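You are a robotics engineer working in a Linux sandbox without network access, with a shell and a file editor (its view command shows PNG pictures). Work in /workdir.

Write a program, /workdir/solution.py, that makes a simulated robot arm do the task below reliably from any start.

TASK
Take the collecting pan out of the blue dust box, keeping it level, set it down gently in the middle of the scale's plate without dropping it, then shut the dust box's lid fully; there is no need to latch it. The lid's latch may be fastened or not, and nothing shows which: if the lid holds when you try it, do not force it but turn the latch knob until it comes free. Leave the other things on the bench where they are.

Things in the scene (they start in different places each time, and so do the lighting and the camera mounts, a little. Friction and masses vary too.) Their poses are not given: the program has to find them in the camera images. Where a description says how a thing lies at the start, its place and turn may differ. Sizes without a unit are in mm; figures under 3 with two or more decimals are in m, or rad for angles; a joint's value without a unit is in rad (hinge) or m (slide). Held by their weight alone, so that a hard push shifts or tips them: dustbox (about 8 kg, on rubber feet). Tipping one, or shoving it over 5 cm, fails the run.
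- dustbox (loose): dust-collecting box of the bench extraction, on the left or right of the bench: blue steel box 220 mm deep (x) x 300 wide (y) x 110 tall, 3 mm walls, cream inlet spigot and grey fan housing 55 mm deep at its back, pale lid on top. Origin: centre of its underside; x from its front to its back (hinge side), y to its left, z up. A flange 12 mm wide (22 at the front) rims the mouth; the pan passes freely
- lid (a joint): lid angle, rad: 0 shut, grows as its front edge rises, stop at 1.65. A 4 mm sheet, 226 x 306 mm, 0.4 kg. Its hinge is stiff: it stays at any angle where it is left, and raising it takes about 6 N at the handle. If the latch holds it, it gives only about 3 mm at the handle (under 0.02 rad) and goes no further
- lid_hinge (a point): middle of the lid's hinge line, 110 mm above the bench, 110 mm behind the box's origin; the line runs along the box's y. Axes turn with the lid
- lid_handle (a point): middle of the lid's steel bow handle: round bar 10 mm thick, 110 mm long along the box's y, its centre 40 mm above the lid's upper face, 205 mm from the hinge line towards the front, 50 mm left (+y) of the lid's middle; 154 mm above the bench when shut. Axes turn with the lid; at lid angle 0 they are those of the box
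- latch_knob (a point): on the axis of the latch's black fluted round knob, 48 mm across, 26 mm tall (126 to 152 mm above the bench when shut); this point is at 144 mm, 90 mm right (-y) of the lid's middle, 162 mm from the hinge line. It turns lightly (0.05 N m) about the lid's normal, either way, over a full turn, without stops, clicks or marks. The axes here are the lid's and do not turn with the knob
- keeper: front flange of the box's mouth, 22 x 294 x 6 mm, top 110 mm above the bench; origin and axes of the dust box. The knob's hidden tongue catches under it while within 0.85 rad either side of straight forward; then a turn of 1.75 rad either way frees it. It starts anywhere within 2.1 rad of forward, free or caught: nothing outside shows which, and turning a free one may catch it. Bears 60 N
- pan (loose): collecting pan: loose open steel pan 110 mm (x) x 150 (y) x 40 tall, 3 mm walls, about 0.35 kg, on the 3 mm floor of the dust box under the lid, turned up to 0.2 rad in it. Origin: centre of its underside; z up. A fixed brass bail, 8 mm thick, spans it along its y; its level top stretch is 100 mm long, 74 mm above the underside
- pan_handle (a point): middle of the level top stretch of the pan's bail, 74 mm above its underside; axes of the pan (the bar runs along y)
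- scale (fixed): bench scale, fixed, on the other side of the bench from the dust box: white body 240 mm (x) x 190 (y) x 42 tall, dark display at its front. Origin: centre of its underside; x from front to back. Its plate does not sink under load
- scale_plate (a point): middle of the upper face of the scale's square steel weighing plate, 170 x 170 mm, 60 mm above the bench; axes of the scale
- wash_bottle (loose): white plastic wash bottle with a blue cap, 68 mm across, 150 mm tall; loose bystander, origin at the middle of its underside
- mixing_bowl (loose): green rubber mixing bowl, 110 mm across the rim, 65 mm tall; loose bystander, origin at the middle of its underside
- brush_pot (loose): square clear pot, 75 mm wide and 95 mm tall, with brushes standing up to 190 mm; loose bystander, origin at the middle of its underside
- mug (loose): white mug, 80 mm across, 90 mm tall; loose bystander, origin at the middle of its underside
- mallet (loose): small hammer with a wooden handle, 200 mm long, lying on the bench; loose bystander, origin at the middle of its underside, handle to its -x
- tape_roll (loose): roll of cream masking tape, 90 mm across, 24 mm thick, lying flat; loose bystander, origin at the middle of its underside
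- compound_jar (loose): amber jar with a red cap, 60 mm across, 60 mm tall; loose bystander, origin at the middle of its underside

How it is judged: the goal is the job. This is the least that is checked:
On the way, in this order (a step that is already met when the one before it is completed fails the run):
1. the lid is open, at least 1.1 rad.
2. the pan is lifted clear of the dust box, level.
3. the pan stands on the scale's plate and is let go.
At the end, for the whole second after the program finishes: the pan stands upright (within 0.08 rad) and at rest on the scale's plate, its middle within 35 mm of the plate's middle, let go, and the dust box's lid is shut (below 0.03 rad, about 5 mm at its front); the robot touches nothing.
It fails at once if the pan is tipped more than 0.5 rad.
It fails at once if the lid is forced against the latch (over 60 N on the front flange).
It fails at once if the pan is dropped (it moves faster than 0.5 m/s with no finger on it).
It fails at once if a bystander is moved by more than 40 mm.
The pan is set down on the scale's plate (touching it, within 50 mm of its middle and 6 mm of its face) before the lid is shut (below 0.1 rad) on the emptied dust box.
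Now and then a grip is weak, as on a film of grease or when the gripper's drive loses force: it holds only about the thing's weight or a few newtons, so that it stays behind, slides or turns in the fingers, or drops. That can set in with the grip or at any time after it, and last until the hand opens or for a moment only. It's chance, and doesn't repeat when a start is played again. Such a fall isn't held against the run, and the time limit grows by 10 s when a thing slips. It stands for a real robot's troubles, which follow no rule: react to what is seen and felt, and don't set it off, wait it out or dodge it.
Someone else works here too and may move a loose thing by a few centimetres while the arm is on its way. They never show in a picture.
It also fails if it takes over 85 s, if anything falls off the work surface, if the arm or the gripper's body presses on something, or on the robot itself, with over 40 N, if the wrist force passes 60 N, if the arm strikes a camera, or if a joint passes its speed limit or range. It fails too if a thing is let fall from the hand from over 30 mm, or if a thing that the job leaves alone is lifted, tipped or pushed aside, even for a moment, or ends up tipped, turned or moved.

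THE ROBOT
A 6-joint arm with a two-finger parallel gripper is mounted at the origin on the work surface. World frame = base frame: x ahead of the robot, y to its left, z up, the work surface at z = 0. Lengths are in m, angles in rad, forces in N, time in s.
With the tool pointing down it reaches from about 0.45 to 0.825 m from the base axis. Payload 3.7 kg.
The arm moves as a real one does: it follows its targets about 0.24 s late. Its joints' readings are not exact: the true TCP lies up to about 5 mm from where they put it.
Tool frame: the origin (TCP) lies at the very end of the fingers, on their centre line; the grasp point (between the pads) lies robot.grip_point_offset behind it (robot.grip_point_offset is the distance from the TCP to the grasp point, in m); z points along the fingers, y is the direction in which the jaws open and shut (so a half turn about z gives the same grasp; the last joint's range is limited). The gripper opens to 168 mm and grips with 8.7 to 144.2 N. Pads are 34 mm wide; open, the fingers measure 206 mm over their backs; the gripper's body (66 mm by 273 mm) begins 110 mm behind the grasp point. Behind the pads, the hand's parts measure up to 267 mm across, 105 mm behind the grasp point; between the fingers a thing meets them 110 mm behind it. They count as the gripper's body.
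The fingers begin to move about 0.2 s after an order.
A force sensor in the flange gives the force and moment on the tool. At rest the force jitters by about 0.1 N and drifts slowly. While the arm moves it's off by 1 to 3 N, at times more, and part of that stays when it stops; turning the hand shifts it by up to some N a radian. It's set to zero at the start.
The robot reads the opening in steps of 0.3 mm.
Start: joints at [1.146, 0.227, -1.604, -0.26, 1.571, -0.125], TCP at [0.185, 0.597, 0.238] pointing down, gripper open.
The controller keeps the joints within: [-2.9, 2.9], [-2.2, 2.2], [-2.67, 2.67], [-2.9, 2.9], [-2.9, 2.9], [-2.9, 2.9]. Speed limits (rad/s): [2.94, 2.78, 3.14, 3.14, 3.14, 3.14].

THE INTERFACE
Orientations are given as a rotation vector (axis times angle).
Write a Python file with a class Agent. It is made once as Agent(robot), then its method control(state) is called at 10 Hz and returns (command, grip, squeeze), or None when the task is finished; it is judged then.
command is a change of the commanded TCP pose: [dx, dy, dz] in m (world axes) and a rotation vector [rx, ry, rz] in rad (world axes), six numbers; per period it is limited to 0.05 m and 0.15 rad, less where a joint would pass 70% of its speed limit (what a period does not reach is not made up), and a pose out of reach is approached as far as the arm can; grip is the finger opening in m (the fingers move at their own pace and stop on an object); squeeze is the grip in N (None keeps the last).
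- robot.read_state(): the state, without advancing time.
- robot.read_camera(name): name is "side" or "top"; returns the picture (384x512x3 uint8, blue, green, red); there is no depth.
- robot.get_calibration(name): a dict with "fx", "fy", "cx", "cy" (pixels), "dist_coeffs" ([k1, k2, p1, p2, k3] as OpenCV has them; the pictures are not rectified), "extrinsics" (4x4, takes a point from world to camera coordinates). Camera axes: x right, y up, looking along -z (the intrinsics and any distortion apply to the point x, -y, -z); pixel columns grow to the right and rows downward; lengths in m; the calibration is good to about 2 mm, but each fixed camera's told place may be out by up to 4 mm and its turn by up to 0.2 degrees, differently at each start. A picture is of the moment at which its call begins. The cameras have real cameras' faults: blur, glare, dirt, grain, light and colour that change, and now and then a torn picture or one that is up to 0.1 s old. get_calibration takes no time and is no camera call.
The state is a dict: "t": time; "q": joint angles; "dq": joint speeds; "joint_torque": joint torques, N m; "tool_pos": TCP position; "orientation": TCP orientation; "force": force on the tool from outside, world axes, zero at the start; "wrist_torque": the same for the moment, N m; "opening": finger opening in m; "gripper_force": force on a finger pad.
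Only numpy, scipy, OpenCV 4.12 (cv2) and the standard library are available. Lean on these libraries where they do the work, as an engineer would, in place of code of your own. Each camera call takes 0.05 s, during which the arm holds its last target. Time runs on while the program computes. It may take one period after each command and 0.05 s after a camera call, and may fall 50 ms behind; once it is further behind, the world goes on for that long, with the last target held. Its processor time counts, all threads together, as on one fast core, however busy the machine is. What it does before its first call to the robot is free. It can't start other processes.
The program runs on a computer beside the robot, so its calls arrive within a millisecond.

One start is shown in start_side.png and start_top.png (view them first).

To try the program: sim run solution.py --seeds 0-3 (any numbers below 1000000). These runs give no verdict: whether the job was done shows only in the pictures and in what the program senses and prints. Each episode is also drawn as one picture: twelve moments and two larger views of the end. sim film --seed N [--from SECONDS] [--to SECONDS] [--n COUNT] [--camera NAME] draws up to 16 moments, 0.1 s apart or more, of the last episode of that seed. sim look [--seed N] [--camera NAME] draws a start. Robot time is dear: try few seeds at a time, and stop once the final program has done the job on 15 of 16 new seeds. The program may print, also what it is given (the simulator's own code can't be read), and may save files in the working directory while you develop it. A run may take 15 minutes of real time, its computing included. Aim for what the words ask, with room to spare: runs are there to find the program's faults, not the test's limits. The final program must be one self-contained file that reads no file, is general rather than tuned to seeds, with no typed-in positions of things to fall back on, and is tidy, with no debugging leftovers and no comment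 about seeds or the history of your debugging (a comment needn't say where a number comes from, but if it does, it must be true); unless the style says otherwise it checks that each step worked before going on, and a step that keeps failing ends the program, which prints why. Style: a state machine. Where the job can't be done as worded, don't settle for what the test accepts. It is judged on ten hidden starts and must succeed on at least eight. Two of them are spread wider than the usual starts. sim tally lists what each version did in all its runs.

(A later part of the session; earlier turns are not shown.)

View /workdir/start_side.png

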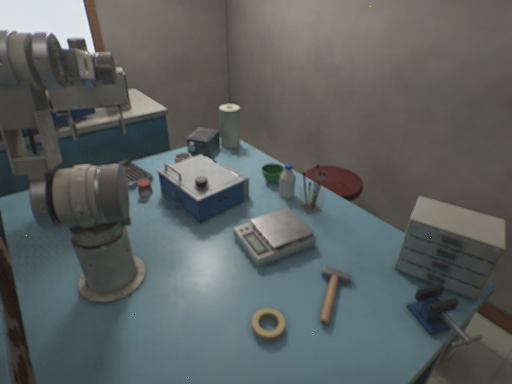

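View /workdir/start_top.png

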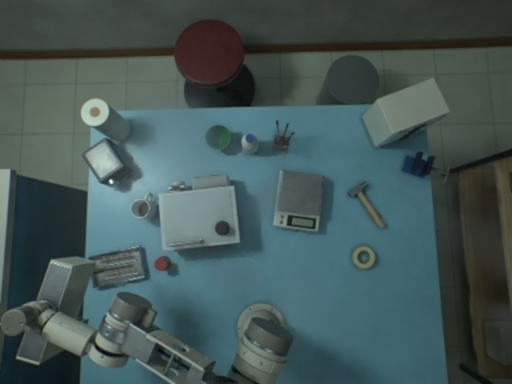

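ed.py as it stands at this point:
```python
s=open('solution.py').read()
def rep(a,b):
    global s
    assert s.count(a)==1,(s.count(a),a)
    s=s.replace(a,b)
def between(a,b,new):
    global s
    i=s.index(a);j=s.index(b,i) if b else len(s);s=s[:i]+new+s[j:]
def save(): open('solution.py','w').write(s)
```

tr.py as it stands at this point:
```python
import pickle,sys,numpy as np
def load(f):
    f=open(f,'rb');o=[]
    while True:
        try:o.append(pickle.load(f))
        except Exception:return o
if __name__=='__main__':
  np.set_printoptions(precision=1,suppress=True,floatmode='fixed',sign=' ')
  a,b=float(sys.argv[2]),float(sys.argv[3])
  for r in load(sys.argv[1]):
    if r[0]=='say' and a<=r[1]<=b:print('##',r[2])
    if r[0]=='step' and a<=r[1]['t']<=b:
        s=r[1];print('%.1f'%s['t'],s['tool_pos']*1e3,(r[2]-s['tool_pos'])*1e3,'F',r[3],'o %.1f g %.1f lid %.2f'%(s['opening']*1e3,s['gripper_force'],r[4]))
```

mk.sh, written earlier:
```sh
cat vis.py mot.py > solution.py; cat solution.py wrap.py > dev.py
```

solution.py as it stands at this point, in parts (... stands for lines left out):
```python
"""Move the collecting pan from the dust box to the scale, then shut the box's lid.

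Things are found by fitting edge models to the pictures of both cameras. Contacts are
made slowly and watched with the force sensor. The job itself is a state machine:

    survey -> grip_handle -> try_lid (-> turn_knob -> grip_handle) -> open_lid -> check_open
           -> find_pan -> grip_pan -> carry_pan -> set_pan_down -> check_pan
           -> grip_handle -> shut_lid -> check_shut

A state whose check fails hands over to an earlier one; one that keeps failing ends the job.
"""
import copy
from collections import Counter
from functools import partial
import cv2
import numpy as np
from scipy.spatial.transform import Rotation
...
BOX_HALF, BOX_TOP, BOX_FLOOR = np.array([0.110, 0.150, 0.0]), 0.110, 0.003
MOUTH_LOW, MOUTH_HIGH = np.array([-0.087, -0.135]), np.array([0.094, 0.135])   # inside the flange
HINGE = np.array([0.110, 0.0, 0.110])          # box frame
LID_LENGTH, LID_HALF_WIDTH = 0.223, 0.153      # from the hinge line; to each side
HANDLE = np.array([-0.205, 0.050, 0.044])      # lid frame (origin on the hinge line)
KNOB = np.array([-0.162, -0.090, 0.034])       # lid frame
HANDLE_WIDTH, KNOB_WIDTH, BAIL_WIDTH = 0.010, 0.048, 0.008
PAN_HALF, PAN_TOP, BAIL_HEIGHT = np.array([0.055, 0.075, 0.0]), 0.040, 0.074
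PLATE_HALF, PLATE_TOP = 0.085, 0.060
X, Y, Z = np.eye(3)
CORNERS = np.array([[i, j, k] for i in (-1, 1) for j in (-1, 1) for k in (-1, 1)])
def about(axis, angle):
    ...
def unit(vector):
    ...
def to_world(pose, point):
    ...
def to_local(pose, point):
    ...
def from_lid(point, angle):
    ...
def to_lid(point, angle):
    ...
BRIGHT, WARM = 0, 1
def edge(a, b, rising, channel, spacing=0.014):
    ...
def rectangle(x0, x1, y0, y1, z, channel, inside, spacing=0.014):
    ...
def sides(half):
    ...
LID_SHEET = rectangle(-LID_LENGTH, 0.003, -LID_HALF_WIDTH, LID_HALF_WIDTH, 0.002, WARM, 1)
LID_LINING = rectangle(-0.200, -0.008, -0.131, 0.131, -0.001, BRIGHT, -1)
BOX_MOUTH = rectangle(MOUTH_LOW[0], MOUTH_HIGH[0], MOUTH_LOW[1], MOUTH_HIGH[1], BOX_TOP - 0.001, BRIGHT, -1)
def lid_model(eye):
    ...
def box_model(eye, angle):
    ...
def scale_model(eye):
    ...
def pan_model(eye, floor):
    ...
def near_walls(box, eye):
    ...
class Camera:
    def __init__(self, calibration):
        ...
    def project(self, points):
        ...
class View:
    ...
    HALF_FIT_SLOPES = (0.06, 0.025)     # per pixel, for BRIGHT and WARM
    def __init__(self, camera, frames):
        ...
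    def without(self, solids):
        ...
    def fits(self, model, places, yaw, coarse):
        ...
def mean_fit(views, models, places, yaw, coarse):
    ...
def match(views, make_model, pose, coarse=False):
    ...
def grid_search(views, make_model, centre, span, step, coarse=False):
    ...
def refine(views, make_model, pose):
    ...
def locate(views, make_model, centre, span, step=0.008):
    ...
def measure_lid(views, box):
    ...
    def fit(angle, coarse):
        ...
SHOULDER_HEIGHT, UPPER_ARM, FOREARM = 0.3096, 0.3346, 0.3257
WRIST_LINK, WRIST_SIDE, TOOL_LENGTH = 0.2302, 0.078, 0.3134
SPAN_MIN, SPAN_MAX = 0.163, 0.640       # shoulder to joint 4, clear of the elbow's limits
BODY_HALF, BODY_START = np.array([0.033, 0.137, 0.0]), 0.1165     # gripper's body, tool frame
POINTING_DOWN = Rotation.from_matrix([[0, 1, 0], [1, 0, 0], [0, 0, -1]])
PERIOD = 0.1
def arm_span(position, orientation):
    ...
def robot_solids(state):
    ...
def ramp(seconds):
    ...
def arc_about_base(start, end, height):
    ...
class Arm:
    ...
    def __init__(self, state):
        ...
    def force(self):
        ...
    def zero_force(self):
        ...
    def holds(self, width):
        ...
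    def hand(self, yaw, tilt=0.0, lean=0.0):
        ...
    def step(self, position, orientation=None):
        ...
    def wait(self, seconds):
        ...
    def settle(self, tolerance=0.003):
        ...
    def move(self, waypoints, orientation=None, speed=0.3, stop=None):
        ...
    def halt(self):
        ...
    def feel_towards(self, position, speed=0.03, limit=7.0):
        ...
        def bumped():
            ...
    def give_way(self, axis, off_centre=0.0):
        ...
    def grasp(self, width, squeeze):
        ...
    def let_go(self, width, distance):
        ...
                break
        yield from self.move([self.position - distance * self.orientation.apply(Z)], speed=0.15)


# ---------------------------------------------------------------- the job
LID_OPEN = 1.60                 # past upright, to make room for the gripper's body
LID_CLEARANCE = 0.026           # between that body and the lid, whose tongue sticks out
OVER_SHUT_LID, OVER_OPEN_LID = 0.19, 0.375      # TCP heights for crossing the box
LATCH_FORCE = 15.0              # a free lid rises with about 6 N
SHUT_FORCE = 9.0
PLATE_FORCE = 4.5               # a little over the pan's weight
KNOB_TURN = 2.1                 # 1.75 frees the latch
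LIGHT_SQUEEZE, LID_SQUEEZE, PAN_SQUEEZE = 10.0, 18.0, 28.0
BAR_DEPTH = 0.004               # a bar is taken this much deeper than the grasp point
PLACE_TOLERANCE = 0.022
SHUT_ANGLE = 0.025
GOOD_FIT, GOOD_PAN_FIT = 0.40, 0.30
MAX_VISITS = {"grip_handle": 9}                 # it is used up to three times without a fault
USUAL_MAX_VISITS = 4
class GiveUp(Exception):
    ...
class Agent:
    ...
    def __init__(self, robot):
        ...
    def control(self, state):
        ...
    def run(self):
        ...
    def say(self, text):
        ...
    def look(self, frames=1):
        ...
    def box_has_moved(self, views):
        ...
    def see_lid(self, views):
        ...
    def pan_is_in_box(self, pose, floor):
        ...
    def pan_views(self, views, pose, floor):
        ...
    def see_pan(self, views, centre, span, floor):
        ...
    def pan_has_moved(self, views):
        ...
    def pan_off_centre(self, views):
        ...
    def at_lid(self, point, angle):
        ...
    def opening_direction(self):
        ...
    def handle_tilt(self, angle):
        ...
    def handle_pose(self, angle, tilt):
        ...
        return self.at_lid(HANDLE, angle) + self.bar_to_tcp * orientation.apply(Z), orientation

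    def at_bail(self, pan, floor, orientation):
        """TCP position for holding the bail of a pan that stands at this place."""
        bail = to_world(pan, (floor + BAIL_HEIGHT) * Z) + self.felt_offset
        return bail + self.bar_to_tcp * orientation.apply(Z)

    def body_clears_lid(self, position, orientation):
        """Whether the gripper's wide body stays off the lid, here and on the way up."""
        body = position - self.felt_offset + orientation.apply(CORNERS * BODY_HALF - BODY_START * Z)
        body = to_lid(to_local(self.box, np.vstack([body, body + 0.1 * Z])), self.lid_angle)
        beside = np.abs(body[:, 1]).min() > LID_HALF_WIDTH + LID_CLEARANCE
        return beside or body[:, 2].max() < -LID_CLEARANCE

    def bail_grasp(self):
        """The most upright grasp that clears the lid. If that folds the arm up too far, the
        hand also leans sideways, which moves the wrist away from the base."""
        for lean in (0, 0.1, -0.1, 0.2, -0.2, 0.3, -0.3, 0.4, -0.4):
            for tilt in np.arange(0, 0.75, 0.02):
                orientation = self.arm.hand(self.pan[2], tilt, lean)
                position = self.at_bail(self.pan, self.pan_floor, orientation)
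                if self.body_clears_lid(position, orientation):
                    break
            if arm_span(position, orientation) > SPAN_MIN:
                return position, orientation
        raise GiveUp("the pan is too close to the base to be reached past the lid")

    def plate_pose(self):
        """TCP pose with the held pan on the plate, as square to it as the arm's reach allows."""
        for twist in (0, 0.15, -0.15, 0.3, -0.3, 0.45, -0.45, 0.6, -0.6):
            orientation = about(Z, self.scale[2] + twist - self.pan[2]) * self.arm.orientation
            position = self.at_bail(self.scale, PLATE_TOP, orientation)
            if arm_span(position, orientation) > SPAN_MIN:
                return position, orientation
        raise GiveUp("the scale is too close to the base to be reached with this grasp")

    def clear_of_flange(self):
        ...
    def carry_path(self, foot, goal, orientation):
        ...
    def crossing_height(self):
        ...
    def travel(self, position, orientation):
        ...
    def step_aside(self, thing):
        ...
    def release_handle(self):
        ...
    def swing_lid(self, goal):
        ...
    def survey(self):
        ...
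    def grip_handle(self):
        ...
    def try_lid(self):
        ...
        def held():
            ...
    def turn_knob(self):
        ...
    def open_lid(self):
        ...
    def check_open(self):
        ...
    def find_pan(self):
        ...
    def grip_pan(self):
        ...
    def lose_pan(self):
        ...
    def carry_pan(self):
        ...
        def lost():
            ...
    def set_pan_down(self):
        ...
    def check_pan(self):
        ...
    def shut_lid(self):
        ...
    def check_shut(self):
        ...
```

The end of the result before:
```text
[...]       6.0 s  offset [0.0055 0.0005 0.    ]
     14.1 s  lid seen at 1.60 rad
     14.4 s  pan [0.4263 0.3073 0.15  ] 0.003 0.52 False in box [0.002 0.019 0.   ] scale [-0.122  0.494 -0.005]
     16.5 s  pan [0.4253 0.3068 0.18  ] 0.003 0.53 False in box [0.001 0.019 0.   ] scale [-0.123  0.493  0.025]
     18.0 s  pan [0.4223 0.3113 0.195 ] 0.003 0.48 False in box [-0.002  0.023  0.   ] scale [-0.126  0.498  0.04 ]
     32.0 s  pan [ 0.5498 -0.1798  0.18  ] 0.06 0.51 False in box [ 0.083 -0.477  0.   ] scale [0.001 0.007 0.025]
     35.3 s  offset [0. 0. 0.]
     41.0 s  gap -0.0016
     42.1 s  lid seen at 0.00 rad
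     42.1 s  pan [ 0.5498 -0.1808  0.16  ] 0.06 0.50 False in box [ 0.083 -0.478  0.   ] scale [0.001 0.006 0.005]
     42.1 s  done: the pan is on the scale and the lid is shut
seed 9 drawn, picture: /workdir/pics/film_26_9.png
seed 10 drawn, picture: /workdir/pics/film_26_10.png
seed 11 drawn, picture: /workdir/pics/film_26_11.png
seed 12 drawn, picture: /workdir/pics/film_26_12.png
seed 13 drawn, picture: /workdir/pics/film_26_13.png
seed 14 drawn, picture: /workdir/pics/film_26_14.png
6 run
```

```bash
cd /workdir; python3 - <<'E'
from ed import *
between("    def body_clears_lid","            if arm_span(position, orientation) > SPAN_MIN:\n                return position, orientation\n        raise GiveUp(\"the pan is too",'''    def room_for_body(self, orientation):
        """The share (at most 1) of the wanted clearances that the gripper's wide body keeps from
        the lid and from the flange, down at the bail and on the way up from it."""
        edges = np.vstack([np.linspace(BODY_HALF * [k, -1, 0], BODY_HALF * [k, 1, 0], 55) for k in (-1, 1)])
        position = self.at_bail(self.pan, self.pan_floor, orientation) - self.felt_offset
        body = to_local(self.box, position + orientation.apply(edges - BODY_START * Z))
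        over_box = np.all(np.abs(body[:, :2]) < BOX_HALF[:2] + 0.005, axis=1)
        flange_gap = body[over_box, 2].min(initial=1.0) - BOX_TOP
        body = to_lid(np.vstack([body, body + 0.1 * Z]), self.lid_angle)
        lid_gap = np.maximum(-body[:, 2], np.abs(body[:, 1]) - LID_HALF_WIDTH).min()
        return min(1.0, lid_gap / LID_CLEARANCE, flange_gap / FLANGE_CLEARANCE)

    def bail_grasp(self):
        """The most upright grasp that has room. If that folds the arm up too far, the hand
        also leans sideways, which moves the wrist away from the base."""
        for lean in (0, 0.1, -0.1, 0.2, -0.2, 0.3, -0.3, 0.4, -0.4):
            orientation = max((self.arm.hand(self.pan[2], tilt, lean) for tilt in np.arange(0, 0.7, 0.02)),
                              key=self.room_for_body)
            position = self.at_bail(self.pan, self.pan_floor, orientation)
''')
rep('''            if arm_span(position, orientation) > SPAN_MIN:
                return position, orientation
        raise GiveUp("the pan is too close to the base to be reached past the lid")''','''            if arm_span(position, orientation) > SPAN_MIN and self.room_for_body(orientation) > 0:
                return position, orientation
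        raise GiveUp("there is no room to reach the pan's bail")''')
rep("OVER_SHUT_LID, OVER_OPEN_LID =","FLANGE_CLEARANCE = 0.015\nOVER_SHUT_LID, OVER_OPEN_LID =")
save()
E
cat > plan.py <<'E'
from solution import *
class Rob:
    grip_point_offset=.0115
    def get_calibration(s,n):
        import pickle;return pickle.load(open('d/p3861.pk','rb'))[0][n]
    def read_state(s): return dict(tool_pos=np.array([.5,0,.3]),orientation=np.array([2.22,2.22,0]),opening=.1,q=np.array([0,0,0,0,0,-1.]),t=0)
a=Agent(Rob());a.lid_angle=1.6
np.set_printoptions(precision=3,suppress=True)
for r,az,yaw,px,py,pyaw,rs in [(.55,.3,0,px,0,0,.56) for px in (-.03,0,.015,.025,.035,.045)]+[(r,s*az,y,px,-s*.03,0,rs) for r,rs in((.47,.52),(.49,.52),(.66,.62)) for s in(1,-1) for az in (.2,.6) for y in(-.2,.2) for px in (.01,)]:
    a.box=np.array([r*np.cos(az),r*np.sin(az),yaw]);a.pan=np.r_[to_world(a.box,[px,py,0])[:2],yaw+pyaw];sa=-np.sign(az)*.36;a.scale=np.array([rs*np.cos(sa),rs*np.sin(sa),0])
    try:
        p,o=a.bail_grasp();a.arm.position,a.arm.orientation=p,o;g,o2=a.plate_pose();path=a.carry_path(p+a.clear_of_flange(),g,o2)
        t=a.handle_tilt(1.6);hp,ho=a.handle_pose(1.6,t)
        print(r,az,yaw,px,'axis',o.apply(Z),'room %.2f span %.3f twist %.2f h %.2f'%(a.room_for_body(o),arm_span(p,o),(o2*o.inv()).as_rotvec()[2]+a.pan[2],path[0][2]),a.clear_of_flange(),'htilt %.2f span %.3f'%(t,arm_span(np.r_[hp[:2],.375],ho)))
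    except GiveUp as e: print(r,az,yaw,px,e)
E
python3 plan.py; python3 - <<'E'
from tr import *
import glob,cv2
o=[]
for f in sorted(glob.glob('d/r*.pk')):
    R=load(f);L=[r[1] for r in R if r[0]=='look']
    dips=[round(r[1]['t'],1) for r,p,pp,p3 in zip(R[3:],R[2:],R[1:],R) if r[0]==p[0]==pp[0]==p3[0]=='step' and all(x[5] and x[5][1]==0 and x[5][2]==r[5][2] for x in (r,p,pp,p3) if r[5]) and p[1]['gripper_force']>5 and r[5] and r[1]['gripper_force']<.7*r[5][2]]
    print(f,dips)
    a,b=L[0]['ims']['top'][0],L[-1]['ims']['top'][0]
    o.append(np.dstack([a[...,2],b[...,2],b[...,2]])[90:330,90:440])
o+=[0*o[0]]*(-len(o)%5)
cv2.imwrite('m.png',np.vstack([np.hstack(o[i:i+5]) for i in range(0,len(o),5)]))
E
```

View /workdir/m.png

```text
0.55 0.3 0 -0.03 axis [ 0.199  0.    -0.98 ] room 1.00 span 0.234 twist 0.00 h 0.21 [0.01 0.   0.  ] htilt 0.00 span 0.614
0.55 0.3 0 0 axis [ 0.389  0.    -0.921] room 1.00 span 0.226 twist 0.00 h 0.21 [0. 0. 0.] htilt 0.00 span 0.614
0.55 0.3 0 0.015 axis [ 0.462  0.    -0.887] room 0.91 span 0.234 twist 0.00 h 0.21 [0. 0. 0.] htilt 0.00 span 0.614
0.55 0.3 0 0.025 axis [ 0.462  0.    -0.887] room 0.52 span 0.243 twist 0.00 h 0.21 [0. 0. 0.] htilt 0.00 span 0.614
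0.55 0.3 0 0.035 axis [ 0.479  0.    -0.878] room 0.14 span 0.251 twist 0.00 h 0.21 [-0.008  0.     0.   ] htilt 0.00 span 0.614
0.55 0.3 0 0.045 there is no room to reach the pan's bail
0.47 0.2 -0.2 0.01 axis [ 0.37  -0.278 -0.887] room 0.72 span 0.164 twist 0.00 h 0.28 [0. 0. 0.] htilt 0.00 span 0.552
0.47 0.2 0.2 0.01 axis [ 0.44  -0.212 -0.872] room 0.46 span 0.167 twist 0.00 h 0.24 [0. 0. 0.] htilt 0.00 span 0.549
0.47 0.6 -0.2 0.01 axis [ 0.413 -0.186 -0.892] room 0.90 span 0.166 twist 0.00 h 0.30 [0. 0. 0.] htilt 0.00 span 0.542
0.47 0.6 0.2 0.01 axis [ 0.449 -0.112 -0.887] room 0.72 span 0.164 twist 0.00 h 0.27 [0. 0. 0.] htilt 0.00 span 0.552
0.47 -0.2 -0.2 0.01 axis [ 0.37  -0.278 -0.887] room 0.72 span 0.163 twist 0.00 h 0.23 [0. 0. 0.] htilt 0.00 span 0.549
0.47 -0.2 0.2 0.01 axis [ 0.323  0.367 -0.872] room 0.46 span 0.169 twist 0.00 h 0.27 [0. 0. 0.] htilt 0.00 span 0.531
0.47 -0.6 -0.2 0.01 axis [ 0.44   0.212 -0.872] room 0.46 span 0.169 twist -0.00 h 0.25 [0. 0. 0.] htilt 0.00 span 0.531
0.47 -0.6 0.2 0.01 axis [ 0.37   0.278 -0.887] room 0.72 span 0.192 twist -0.00 h 0.28 [0. 0. 0.] htilt 0.00 span 0.502
0.49 0.2 -0.2 0.01 axis [ 0.453 -0.092 -0.887] room 1.00 span 0.164 twist 0.00 h 0.26 [0. 0. 0.] htilt 0.00 span 0.567
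0.49 0.2 0.2 0.01 axis [ 0.453  0.092 -0.887] room 1.00 span 0.165 twist 0.00 h 0.22 [0. 0. 0.] htilt 0.00 span 0.563
0.49 0.6 -0.2 0.01 axis [ 0.453 -0.092 -0.887] room 1.00 span 0.169 twist 0.00 h 0.31 [0. 0. 0.] htilt 0.00 span 0.556
0.49 0.6 0.2 0.01 axis [ 0.453  0.092 -0.887] room 1.00 span 0.164 twist 0.00 h 0.27 [0. 0. 0.] htilt 0.00 span 0.567
0.49 -0.2 -0.2 0.01 axis [ 0.453 -0.092 -0.887] room 1.00 span 0.168 twist 0.00 h 0.22 [0. 0. 0.] htilt 0.00 span 0.563
0.49 -0.2 0.2 0.01 axis [ 0.37   0.278 -0.887] room 0.72 span 0.168 twist -0.00 h 0.26 [0. 0. 0.] htilt 0.00 span 0.545
0.49 -0.6 -0.2 0.01 axis [ 0.449  0.112 -0.887] room 0.72 span 0.168 twist -0.00 h 0.26 [0. 0. 0.] htilt 0.00 span 0.545
0.49 -0.6 0.2 0.01 axis [ 0.413  0.186 -0.892] room 0.90 span 0.178 twist -0.00 h 0.29 [0. 0. 0.] htilt 0.00 span 0.515
0.66 0.2 -0.2 0.01 axis [ 0.453 -0.092 -0.887] room 1.00 span 0.327 twist 0.00 h 0.21 [0. 0. 0.] htilt 0.18 span 0.641
0.66 0.2 0.2 0.01 axis [ 0.453  0.092 -0.887] room 1.00 span 0.331 twist 0.00 h 0.21 [0. 0. 0.] htilt 0.16 span 0.640
0.66 0.6 -0.2 0.01 axis [ 0.453 -0.092 -0.887] room 1.00 span 0.336 twist 0.00 h 0.21 [0. 0. 0.] htilt 0.16 span 0.644
0.66 0.6 0.2 0.01 axis [ 0.453  0.092 -0.887] room 1.00 span 0.327 twist 0.00 h 0.21 [0. 0. 0.] htilt 0.18 span 0.641
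0.66 -0.2 -0.2 0.01 axis [ 0.453 -0.092 -0.887] room 1.00 span 0.332 twist 0.00 h 0.21 [0. 0. 0.] htilt 0.16 span 0.640
0.66 -0.2 0.2 0.01 axis [ 0.453  0.092 -0.887] room 1.00 span 0.320 twist 0.00 h 0.21 [0. 0. 0.] htilt 0.10 span 0.641
0.66 -0.6 -0.2 0.01 axis [ 0.453 -0.092 -0.887] room 1.00 span 0.320 twist 0.00 h 0.21 [0. 0. 0.] htilt 0.10 span 0.641
0.66 -0.6 0.2 0.01 axis [ 0.453  0.092 -0.887] room 1.00 span 0.326 twist 0.00 h 0.21 [0. 0. 0.] htilt 0.00 span 0.640
d/r10029.pk []
d/r1053.pk []
d/r12834.pk []
d/r17379.pk []
d/r25304.pk []
d/r25332.pk []
d/r25945.pk []
d/r33422.pk []
d/r36845.pk []
d/r3861.pk []
d/r4852.pk []
d/r5676.pk []
d/r7004.pk []
d/r8319.pk []
```

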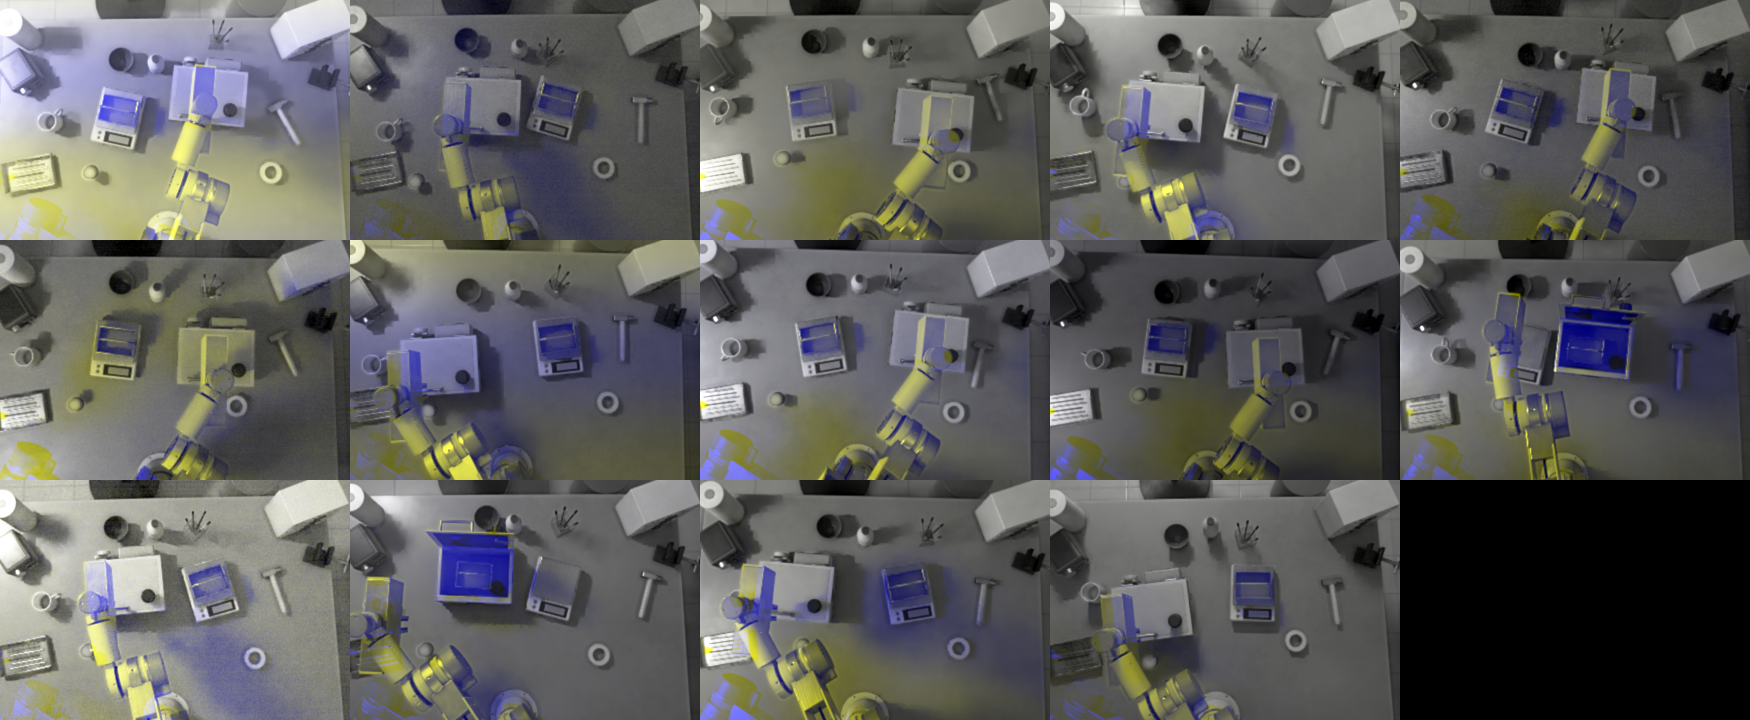

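```bash
cd /workdir; cat > fault.py <<'E'


_B = Agent
class Agent(_B):
    def __init__(s, robot):
        s.faults=set(open('fault.txt').read().split()); s.cur=None; s.until=-1; s.w=0
        super().__init__(robot)
    def hit(s,f,c):
        if f in s.faults and c: s.faults.remove(f); print('   INJECT',f); return True
    def say(s,t):
        super().say(t)
        if ' ' not in t:
            s.cur=t
            if s.hit('box',t=='grip_handle'): s.box=s.box+[.025,-.025,.06]
            if s.hit('box2',t=='check_pan'): s.box=s.box+[-.02,.025,-.04]
            if s.hit('pan',t=='grip_pan'): s.pan=s.pan+[-.02,.025,.1]
    def control(s,st):
        c=super().control(st)
        if c is None: return c
        p=st['tool_pos'];t=st['t']
        yb=abs(to_local(s.box,p)[1]) if s.box is not None else 0
        if s.hit('stay',s.cur=='carry_pan') or s.hit('lift',s.cur=='carry_pan' and p[2]>.1) or s.hit('rim',s.cur=='carry_pan' and yb>.05) or s.hit('mid',s.cur=='carry_pan' and yb>.17) or s.hit('plate',s.cur=='carry_pan' and np.hypot(*(p[:2]-s.scale[:2]))<.03): s.until,s.w=t+.8,.0105
        if s.hit('open',s.cur=='open_lid' and s.lid_angle>.9) or s.hit('shut',s.cur=='shut_lid' and s.lid_angle<.9): s.until,s.w=t+.3,.02
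        if s.hit('try',s.cur=='try_lid'): s.until,s.w=t+2,.012
        return (c[0],s.w,c[2]) if t<s.until else c
E
cat > fr.sh <<'E'
sh mk.sh; cat dev.py fault.py > devf.py; echo "$2" > fault.txt; sim run devf.py --seeds $1 | grep -v -E "s  (box \[|offset)"
E
sh fr.sh 15 "box pan stay box2"; sh fr.sh 16 "open shut"; sh fr.sh 17 "lift"
```

```text
seed 15: ran (57.48 s, 0.97 s of it while the program computed)
  peaks (forces smoothed over 0.04 s; joint_speed as a share of its limit): {'wrist_N': 23.83, 'joint_speed': 0.44}
  printed:
    d/r1042.pk
      0.0 s  survey
      0.0 s  box at [ 0.504 -0.245 -0.115], scale's plate at [ 0.54   0.172 -0.095]
      0.0 s  grip_handle
       INJECT box
      4.1 s  the box has moved by 35 mm
      4.1 s  grip_handle
      8.6 s  try_lid
     10.3 s  open_lid
     14.9 s  check_open
     16.4 s  lid seen at 1.61 rad
     16.4 s  find_pan
     16.7 s  pan [ 0.5153 -0.2221 -0.075 ] 0.003 0.56 False in box [0.008 0.025 0.   ] scale [-0.024 -0.394  0.02 ]
     16.7 s  grip_pan
       INJECT pan
     18.7 s  pan [ 0.5153 -0.2236 -0.085 ] 0.003 0.57 False in box [0.008 0.023 0.   ] scale [-0.024 -0.396  0.01 ]
     18.7 s  the pan has moved by 33 mm
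     18.7 s  grip_pan
     19.5 s  pan [ 0.5158 -0.2236 -0.075 ] 0.003 0.57 False in box [0.009 0.023 0.   ] scale [-0.024 -0.396  0.02 ]
     21.0 s  pan [ 0.5153 -0.2231 -0.075 ] 0.003 0.49 False in box [0.008 0.024 0.   ] scale [-0.024 -0.395  0.02 ]
     23.7 s  carry_pan
       INJECT stay
     25.0 s  the pan slipped out
     25.0 s  find_pan
     27.1 s  pan [ 0.5213 -0.2236 -0.085 ] 0.003 0.53 False in box [0.014 0.024 0.   ] scale [-0.018 -0.396  0.01 ]
     27.1 s  pan [ 0.5227 -0.2229 -0.0695] 0.0 0.53 False in box [0.016 0.025 0.   ] scale [-0.017 -0.395  0.025]
     27.1 s  pan [ 0.5027 -0.2359 -0.0795] 0.03 0.30 False in box [-0.003  0.009  0.   ] scale [-0.037 -0.408  0.015]
     27.1 s  pan [ 0.4717 -0.2749 -0.1245] 0.06 0.29 False in box [-0.029 -0.033  0.   ] scale [-0.068 -0.447 -0.03 ]
     27.1 s  pan [ 0.4502 -0.3049 -0.1695] 0.085 0.25 False in box [-0.047 -0.065  0.   ] scale [-0.09  -0.477 -0.075]
     27.1 s  pan [ 0.4282 -0.3119 -0.0545] 0.11 0.19 False in box [-0.068 -0.075  0.   ] scale [-0.112 -0.484  0.04 ]
     27.1 s  grip_pan
     29.5 s  pan [ 0.5232 -0.2229 -0.0595] 0.0 0.53 False in box [0.016 0.025 0.   ] scale [-0.017 -0.395  0.035]
     31.0 s  pan [ 0.5212 -0.2239 -0.0745] 0.0 0.45 False in box [0.014 0.023 0.   ] scale [-0.019 -0.396  0.02 ]
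     33.7 s  carry_pan
     37.7 s  set_pan_down
     41.2 s  check_pan
       INJECT box2
     43.8 s  pan [ 0.5408  0.17   -0.085 ] 0.06 0.51 False in box [-0.004  0.395  0.   ] scale [ 0.001 -0.002  0.01 ]
     43.8 s  grip_handle
     44.1 s  the box has moved by 32 mm
     44.1 s  grip_handle
     48.2 s  shut_lid
     54.6 s  gap -0.0048
     55.4 s  check_shut
     55.7 s  lid seen at 0.00 rad
     55.7 s  pan [ 0.5398  0.1724 -0.08  ] 0.06 0.49 False in box [-0.015  0.418  0.   ] scale [0.    0.001 0.015]
     55.7 s  done: the pan is on the scale and the lid is shut
seed 15 drawn, picture: /workdir/pics/film_27_15.png
1 run
seed 16: ran (57.89 s, 0.99 s of it while the program computed)
  peaks (forces smoothed over 0.04 s; joint_speed as a share of its limit): {'wrist_N': 23.45, 'joint_speed': 0.4}
  printed:
    d/r15397.pk
      0.0 s  survey
      0.0 s  box at [ 0.518  0.227 -0.04 ], scale's plate at [ 0.539 -0.187  0.225]
      0.0 s  grip_handle
      6.6 s  try_lid
      8.3 s  open_lid
       INJECT open
     10.4 s  the handle slipped out
     11.1 s  check_open
     12.5 s  lid seen at 0.94 rad
     12.5 s  grip_handle
     17.8 s  open_lid
     20.5 s  check_open
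     22.7 s  lid seen at 1.61 rad
     22.7 s  find_pan
     23.0 s  pan [ 0.5234  0.2044 -0.205 ] 0.003 0.45 False in box [ 0.006 -0.023  0.   ] scale [-0.015  0.391 -0.43 ]
     23.0 s  grip_pan
     25.2 s  pan [ 0.5244  0.2044 -0.22  ] 0.003 0.47 False in box [ 0.007 -0.023  0.   ] scale [-0.014  0.391 -0.445]
     26.8 s  pan [ 0.5194  0.2064 -0.11  ] 0.003 0.46 False in box [ 0.002 -0.021  0.   ] scale [-0.019  0.393 -0.335]
     29.5 s  carry_pan
     33.5 s  set_pan_down
     36.5 s  check_pan
     39.9 s  pan [ 0.5409 -0.1891  0.25  ] 0.06 0.46 False in box [ 0.039 -0.415  0.   ] scale [ 0.002 -0.003  0.025]
     39.9 s  grip_handle
     43.2 s  shut_lid
       INJECT shut
     45.0 s  the handle slipped out
     45.7 s  check_shut
     46.0 s  lid seen at 0.86 rad
     46.0 s  grip_handle
     51.1 s  shut_lid
     55.1 s  gap 0.0002
     55.9 s  check_shut
     56.2 s  lid seen at 0.00 rad
     56.2 s  pan [ 0.5409 -0.1891  0.25  ] 0.06 0.45 False in box [ 0.039 -0.415  0.   ] scale [ 0.002 -0.003  0.025]
     56.2 s  done: the pan is on the scale and the lid is shut
seed 16 drawn, picture: /workdir/pics/film_28_16.png
1 run
seed 17: ran (55.72 s, 1.42 s of it while the program computed)
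  peaks (forces smoothed over 0.04 s; joint_speed as a share of its limit): {'wrist_N': 24.47, 'joint_speed': 0.43}
  printed:
    d/r3466.pk
      0.0 s  survey
      0.0 s  box at [ 0.549 -0.191 -0.04 ], scale's plate at [0.523 0.193 0.075]
      0.0 s  grip_handle
      7.1 s  try_lid
      8.9 s  open_lid
     13.5 s  check_open
     15.3 s  lid seen at 1.61 rad
     15.3 s  find_pan
     15.6 s  pan [ 0.5366 -0.2082 -0.205 ] 0.003 0.56 False in box [-0.011 -0.018  0.   ] scale [ 0.014 -0.401 -0.28 ]
     15.6 s  grip_pan
     17.9 s  pan [ 0.5361 -0.2087 -0.19  ] 0.003 0.60 False in box [-0.012 -0.018  0.   ] scale [ 0.014 -0.401 -0.265]
     19.4 s  pan [ 0.5341 -0.2137 -0.21  ] 0.003 0.60 False in box [-0.014 -0.024  0.   ] scale [ 0.012 -0.406 -0.285]
     22.1 s  carry_pan
       INJECT lift
     23.1 s  the pan slipped out
     23.1 s  find_pan
     25.5 s  pan [ 0.5436 -0.2097 -0.195 ] 0.003 0.56 False in box [-0.004 -0.019  0.   ] scale [ 0.021 -0.402 -0.27 ]
     25.5 s  pan [ 0.5441 -0.21   -0.1925] 0.0 0.57 False in box [-0.004 -0.019  0.   ] scale [ 0.021 -0.403 -0.267]
     25.5 s  pan [ 0.5191 -0.2055 -0.0425] 0.03 0.31 False in box [-0.029 -0.016  0.   ] scale [-0.004 -0.398 -0.117]
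     25.5 s  pan [ 0.4881 -0.268  -0.1875] 0.06 0.33 False in box [-0.057 -0.08   0.   ] scale [-0.035 -0.461 -0.262]
     25.5 s  pan [ 0.4646 -0.281  -0.2325] 0.085 0.28 True in box [-0.08  -0.094  0.   ] scale [-0.058 -0.474 -0.307]
     25.5 s  pan [ 0.4481 -0.2595 -0.0075] 0.11 0.26 False in box [-0.098 -0.073  0.   ] scale [-0.075 -0.452 -0.082]
     25.5 s  grip_pan
     28.8 s  pan [ 0.5446 -0.2125 -0.1725] 0.0 0.59 False in box [-0.003 -0.022  0.   ] scale [ 0.022 -0.405 -0.247]
     30.4 s  pan [ 0.5416 -0.2145 -0.1275] 0.0 0.60 False in box [-0.006 -0.024  0.   ] scale [ 0.019 -0.407 -0.202]
     33.1 s  carry_pan
     37.2 s  set_pan_down
     40.7 s  check_pan
     43.8 s  pan [0.5221 0.1948 0.095 ] 0.06 0.53 False in box [-0.042  0.384  0.   ] scale [-0.     0.002  0.02 ]
     43.8 s  grip_handle
     47.1 s  shut_lid
     52.9 s  gap -0.0008
     53.7 s  check_shut
     54.0 s  lid seen at 0.00 rad
     54.0 s  pan [0.5216 0.1953 0.1   ] 0.06 0.51 False in box [-0.042  0.385  0.   ] scale [-0.001  0.003  0.025]
     54.0 s  done: the pan is on the scale and the lid is shut
seed 17 drawn, picture: /workdir/pics/film_29_17.png
1 run
```

```bash
cd /workdir; sh fr.sh 18 "rim" | sed -n '1,2p;/carry_pan/,$p'; sh fr.sh 19 "mid"| sed -n '1,2p;/carry_pan/,$p'; sh fr.sh 20 "plate try"
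```

```text
seed 18: stopped at 31.07 s: the force at the wrist passed 60 N (31.07 s, 1.64 s of it while the program computed)
  peaks (forces smoothed over 0.04 s; joint_speed as a share of its limit): {'wrist_N': 62.34, 'joint_speed': 0.38}
     22.3 s  carry_pan
       INJECT rim
     25.4 s  the pan slipped out
     25.4 s  find_pan
     27.2 s  pan [ 0.5375  0.234  -0.17  ] 0.003 0.38 False in box [-0.059  0.069  0.   ] scale [ 0.002  0.4   -0.23 ]
     27.2 s  pan [ 0.5895 -0.1923  0.3171] 0.0 0.12 False in box [ 0.037 -0.35   0.   ] scale [ 0.054 -0.026  0.257]
     27.2 s  pan [ 0.568  -0.2083  0.1271] 0.03 0.13 False in box [ 0.018 -0.368  0.   ] scale [ 0.032 -0.042  0.067]
     27.2 s  pan [ 0.4455 -0.1783  0.0671] 0.06 0.13 False in box [-0.107 -0.351  0.   ] scale [-0.09  -0.012  0.007]
     27.2 s  pan [ 0.57   -0.0793 -0.1629] 0.085 0.09 False in box [ 0.006 -0.239  0.   ] scale [ 0.034  0.087 -0.223]
     27.2 s  pan [ 0.5585 -0.0593 -0.2379] 0.11 0.23 False in box [-0.007 -0.221  0.   ] scale [ 0.023  0.107 -0.298]
     27.2 s  grip_pan
     29.8 s  pan [ 0.5435  0.28   -0.18  ] 0.003 0.30 True in box [-0.058  0.115  0.   ] scale [ 0.008  0.446 -0.24 ]
seed 18 drawn, picture: /workdir/pics/film_30_18.png
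1 run
seed 19: ran (43.83 s, 2.33 s of it while the program computed)
  peaks (forces smoothed over 0.04 s; joint_speed as a share of its limit): {'wrist_N': 24.39, 'joint_speed': 0.43}
     33.9 s  carry_pan
       INJECT mid
     37.7 s  the pan slipped out
     37.7 s  find_pan
     39.6 s  pan [0.5442 0.2262 0.04  ] 0.003 0.19 False in box [0.038 0.023 0.   ] scale [ 0.007  0.384 -0.01 ]
     39.6 s  pan [ 0.4489 -0.1919  0.0212] 0.0 0.23 False in box [-0.015 -0.402  0.   ] scale [-0.089 -0.035 -0.029]
     39.6 s  pan [ 0.4504 -0.0524 -0.1838] 0.03 0.22 False in box [-0.028 -0.263  0.   ] scale [-0.087  0.105 -0.234]
     39.6 s  pan [ 0.4474 -0.1629  0.0462] 0.06 0.19 False in box [-0.02  -0.373  0.   ] scale [-0.09  -0.006 -0.004]
     39.6 s  pan [ 0.4484 -0.1844  0.0062] 0.085 0.18 False in box [-0.016 -0.395  0.   ] scale [-0.089 -0.027 -0.044]
     39.6 s  pan [ 0.4494 -0.1604  0.0162] 0.11 0.16 False in box [-0.018 -0.371  0.   ] scale [-0.088 -0.003 -0.034]
     39.6 s  the pan is not to be seen standing upright
     39.6 s  find_pan
     40.6 s  pan [0.5442 0.2262 0.04  ] 0.003 0.18 False in box [0.038 0.023 0.   ] scale [ 0.007  0.384 -0.01 ]
     40.6 s  pan [ 0.4489 -0.1924  0.0212] 0.0 0.22 False in box [-0.015 -0.403  0.   ] scale [-0.089 -0.035 -0.029]
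     40.6 s  pan [ 0.4499 -0.0524 -0.1838] 0.03 0.22 False in box [-0.028 -0.263  0.   ] scale [-0.088  0.105 -0.234]
     40.6 s  pan [ 0.4474 -0.1634  0.0362] 0.06 0.19 False in box [-0.02  -0.374  0.   ] scale [-0.09  -0.006 -0.014]
     40.6 s  pan [ 0.4484 -0.1844  0.0062] 0.085 0.18 False in box [-0.016 -0.395  0.   ] scale [-0.089 -0.027 -0.044]
     40.6 s  pan [ 0.4494 -0.1604  0.0162] 0.11 0.15 False in box [-0.018 -0.371  0.   ] scale [-0.088 -0.003 -0.034]
     40.6 s  the pan is not to be seen standing upright
     40.6 s  find_pan
     41.7 s  pan [0.5437 0.2272 0.06  ] 0.003 0.18 False in box [0.037 0.024 0.   ] scale [0.006 0.384 0.01 ]
     41.7 s  pan [ 0.4489 -0.1924  0.0212] 0.0 0.23 False in box [-0.015 -0.403  0.   ] scale [-0.089 -0.035 -0.029]
     41.7 s  pan [ 0.4504 -0.0524 -0.1838] 0.03 0.22 False in box [-0.028 -0.263  0.   ] scale [-0.087  0.105 -0.234]
     41.7 s  pan [ 0.4474 -0.1629  0.0462] 0.06 0.19 False in box [-0.02  -0.373  0.   ] scale [-0.09  -0.006 -0.004]
     41.7 s  pan [ 0.4484 -0.1844  0.0062] 0.085 0.18 False in box [-0.016 -0.395  0.   ] scale [-0.089 -0.027 -0.044]
     41.7 s  pan [ 0.4494 -0.1599  0.0212] 0.11 0.16 False in box [-0.018 -0.37   0.   ] scale [-0.088 -0.003 -0.029]
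     41.7 s  the pan is not to be seen standing upright
     41.7 s  giving up: find_pan has been tried 4 times without success
seed 19 drawn, picture: /workdir/pics/film_31_19.png
1 run
seed 20: ran (66.4 s, 1.1 s of it while the program computed)
  peaks (forces smoothed over 0.04 s; joint_speed as a share of its limit): {'wrist_N': 42.32, 'joint_speed': 0.52}
  printed:
    d/r26803.pk
      0.0 s  survey
      0.0 s  box at [0.463 0.183 0.005], scale's plate at [ 0.526 -0.181  0.315]
      0.0 s  grip_handle
      6.0 s  try_lid
       INJECT try
      7.7 s  open_lid
     12.3 s  check_open
     14.0 s  lid seen at 1.60 rad
     14.0 s  find_pan
     14.3 s  pan [ 0.4645  0.1958 -0.075 ] 0.003 0.52 False in box [0.002 0.013 0.   ] scale [-0.061  0.376 -0.39 ]
     14.3 s  grip_pan
     16.3 s  pan [ 0.464   0.1973 -0.085 ] 0.003 0.51 False in box [0.001 0.014 0.   ] scale [-0.061  0.378 -0.4  ]
     17.8 s  pan [0.462  0.2018 0.005 ] 0.003 0.51 False in box [-0.001  0.019  0.   ] scale [-0.063  0.382 -0.31 ]
     20.5 s  carry_pan
     21.4 s  the pan slipped out
     21.4 s  find_pan
     23.8 s  pan [ 0.4725  0.1963 -0.055 ] 0.003 0.51 False in box [0.01  0.013 0.   ] scale [-0.053  0.377 -0.37 ]
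     23.8 s  pan [ 0.4737  0.1967 -0.0396] 0.0 0.53 False in box [0.011 0.014 0.   ] scale [-0.052  0.377 -0.355]
     23.8 s  pan [ 0.4532  0.1797 -0.2196] 0.03 0.27 False in box [-0.01  -0.003  0.   ] scale [-0.072  0.36  -0.535]
     23.8 s  pan [ 0.4277  0.1042 -0.0746] 0.06 0.26 False in box [-0.036 -0.078  0.   ] scale [-0.098  0.285 -0.39 ]
     23.8 s  pan [ 0.4077  0.0952 -0.2196] 0.085 0.26 True in box [-0.056 -0.087  0.   ] scale [-0.118  0.276 -0.535]
     23.8 s  pan [ 0.5657  0.2492 -0.0196] 0.11 0.23 False in box [0.103 0.066 0.   ] scale [ 0.04   0.43  -0.335]
     23.8 s  grip_pan
     26.4 s  pan [ 0.4737  0.2027 -0.0246] 0.0 0.51 False in box [0.011 0.02  0.   ] scale [-0.052  0.383 -0.34 ]
     27.9 s  pan [ 0.4732  0.2022 -0.0146] 0.0 0.46 False in box [0.01  0.019 0.   ] scale [-0.052  0.383 -0.33 ]
     30.6 s  carry_pan
       INJECT plate
     35.0 s  set_pan_down
     35.8 s  the pan slipped out just above the plate
     36.6 s  check_pan
     39.4 s  pan [ 0.505  -0.1942  0.11  ] 0.06 0.53 False in box [ 0.04  -0.377  0.   ] scale [-0.02  -0.014 -0.205]
     39.4 s  the pan is not in the middle of the plate
     39.4 s  find_pan
     40.6 s  pan [0.408  0.1048 0.19  ] 0.003 0.33 False in box [-0.055 -0.078  0.   ] scale [-0.117  0.286 -0.125]
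     40.6 s  pan [ 0.5605 -0.1357  0.135 ] 0.0 0.34 False in box [ 0.096 -0.319  0.   ] scale [ 0.035  0.045 -0.18 ]
     40.6 s  pan [ 0.534  -0.1637  0.14  ] 0.03 0.34 False in box [ 0.069 -0.347  0.   ] scale [ 0.008  0.017 -0.175]
     40.6 s  pan [ 0.505  -0.1937  0.11  ] 0.06 0.53 False in box [ 0.04  -0.377  0.   ] scale [-0.02  -0.013 -0.205]
     40.6 s  pan [ 0.4795 -0.2157  0.125 ] 0.085 0.29 False in box [ 0.015 -0.399  0.   ] scale [-0.046 -0.035 -0.19 ]
     40.6 s  pan [ 0.457  -0.2402  0.08  ] 0.11 0.29 False in box [-0.008 -0.423  0.   ] scale [-0.068 -0.06  -0.235]
     40.6 s  grip_pan
     43.2 s  pan [ 0.505  -0.1927  0.115 ] 0.06 0.53 False in box [ 0.04  -0.376  0.   ] scale [-0.02  -0.012 -0.2  ]
     44.2 s  pan [ 0.508  -0.1922  0.1   ] 0.06 0.55 False in box [ 0.043 -0.375  0.   ] scale [-0.017 -0.012 -0.215]
     46.9 s  carry_pan
     49.8 s  set_pan_down
     53.1 s  check_pan
     55.7 s  pan [ 0.5265 -0.1817  0.32  ] 0.06 0.52 False in box [ 0.062 -0.365  0.   ] scale [ 0.001 -0.001  0.005]
     55.7 s  grip_handle
     59.0 s  shut_lid
     63.6 s  gap 0.0053
     64.4 s  check_shut
     64.7 s  lid seen at 0.00 rad
     64.7 s  pan [ 0.5255 -0.1802  0.33  ] 0.06 0.52 False in box [ 0.061 -0.363  0.   ] scale [0.    0.001 0.015]
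     64.7 s  done: the pan is on the scale and the lid is shut
seed 20 drawn, picture: /workdir/pics/film_32_20.png
1 run
```

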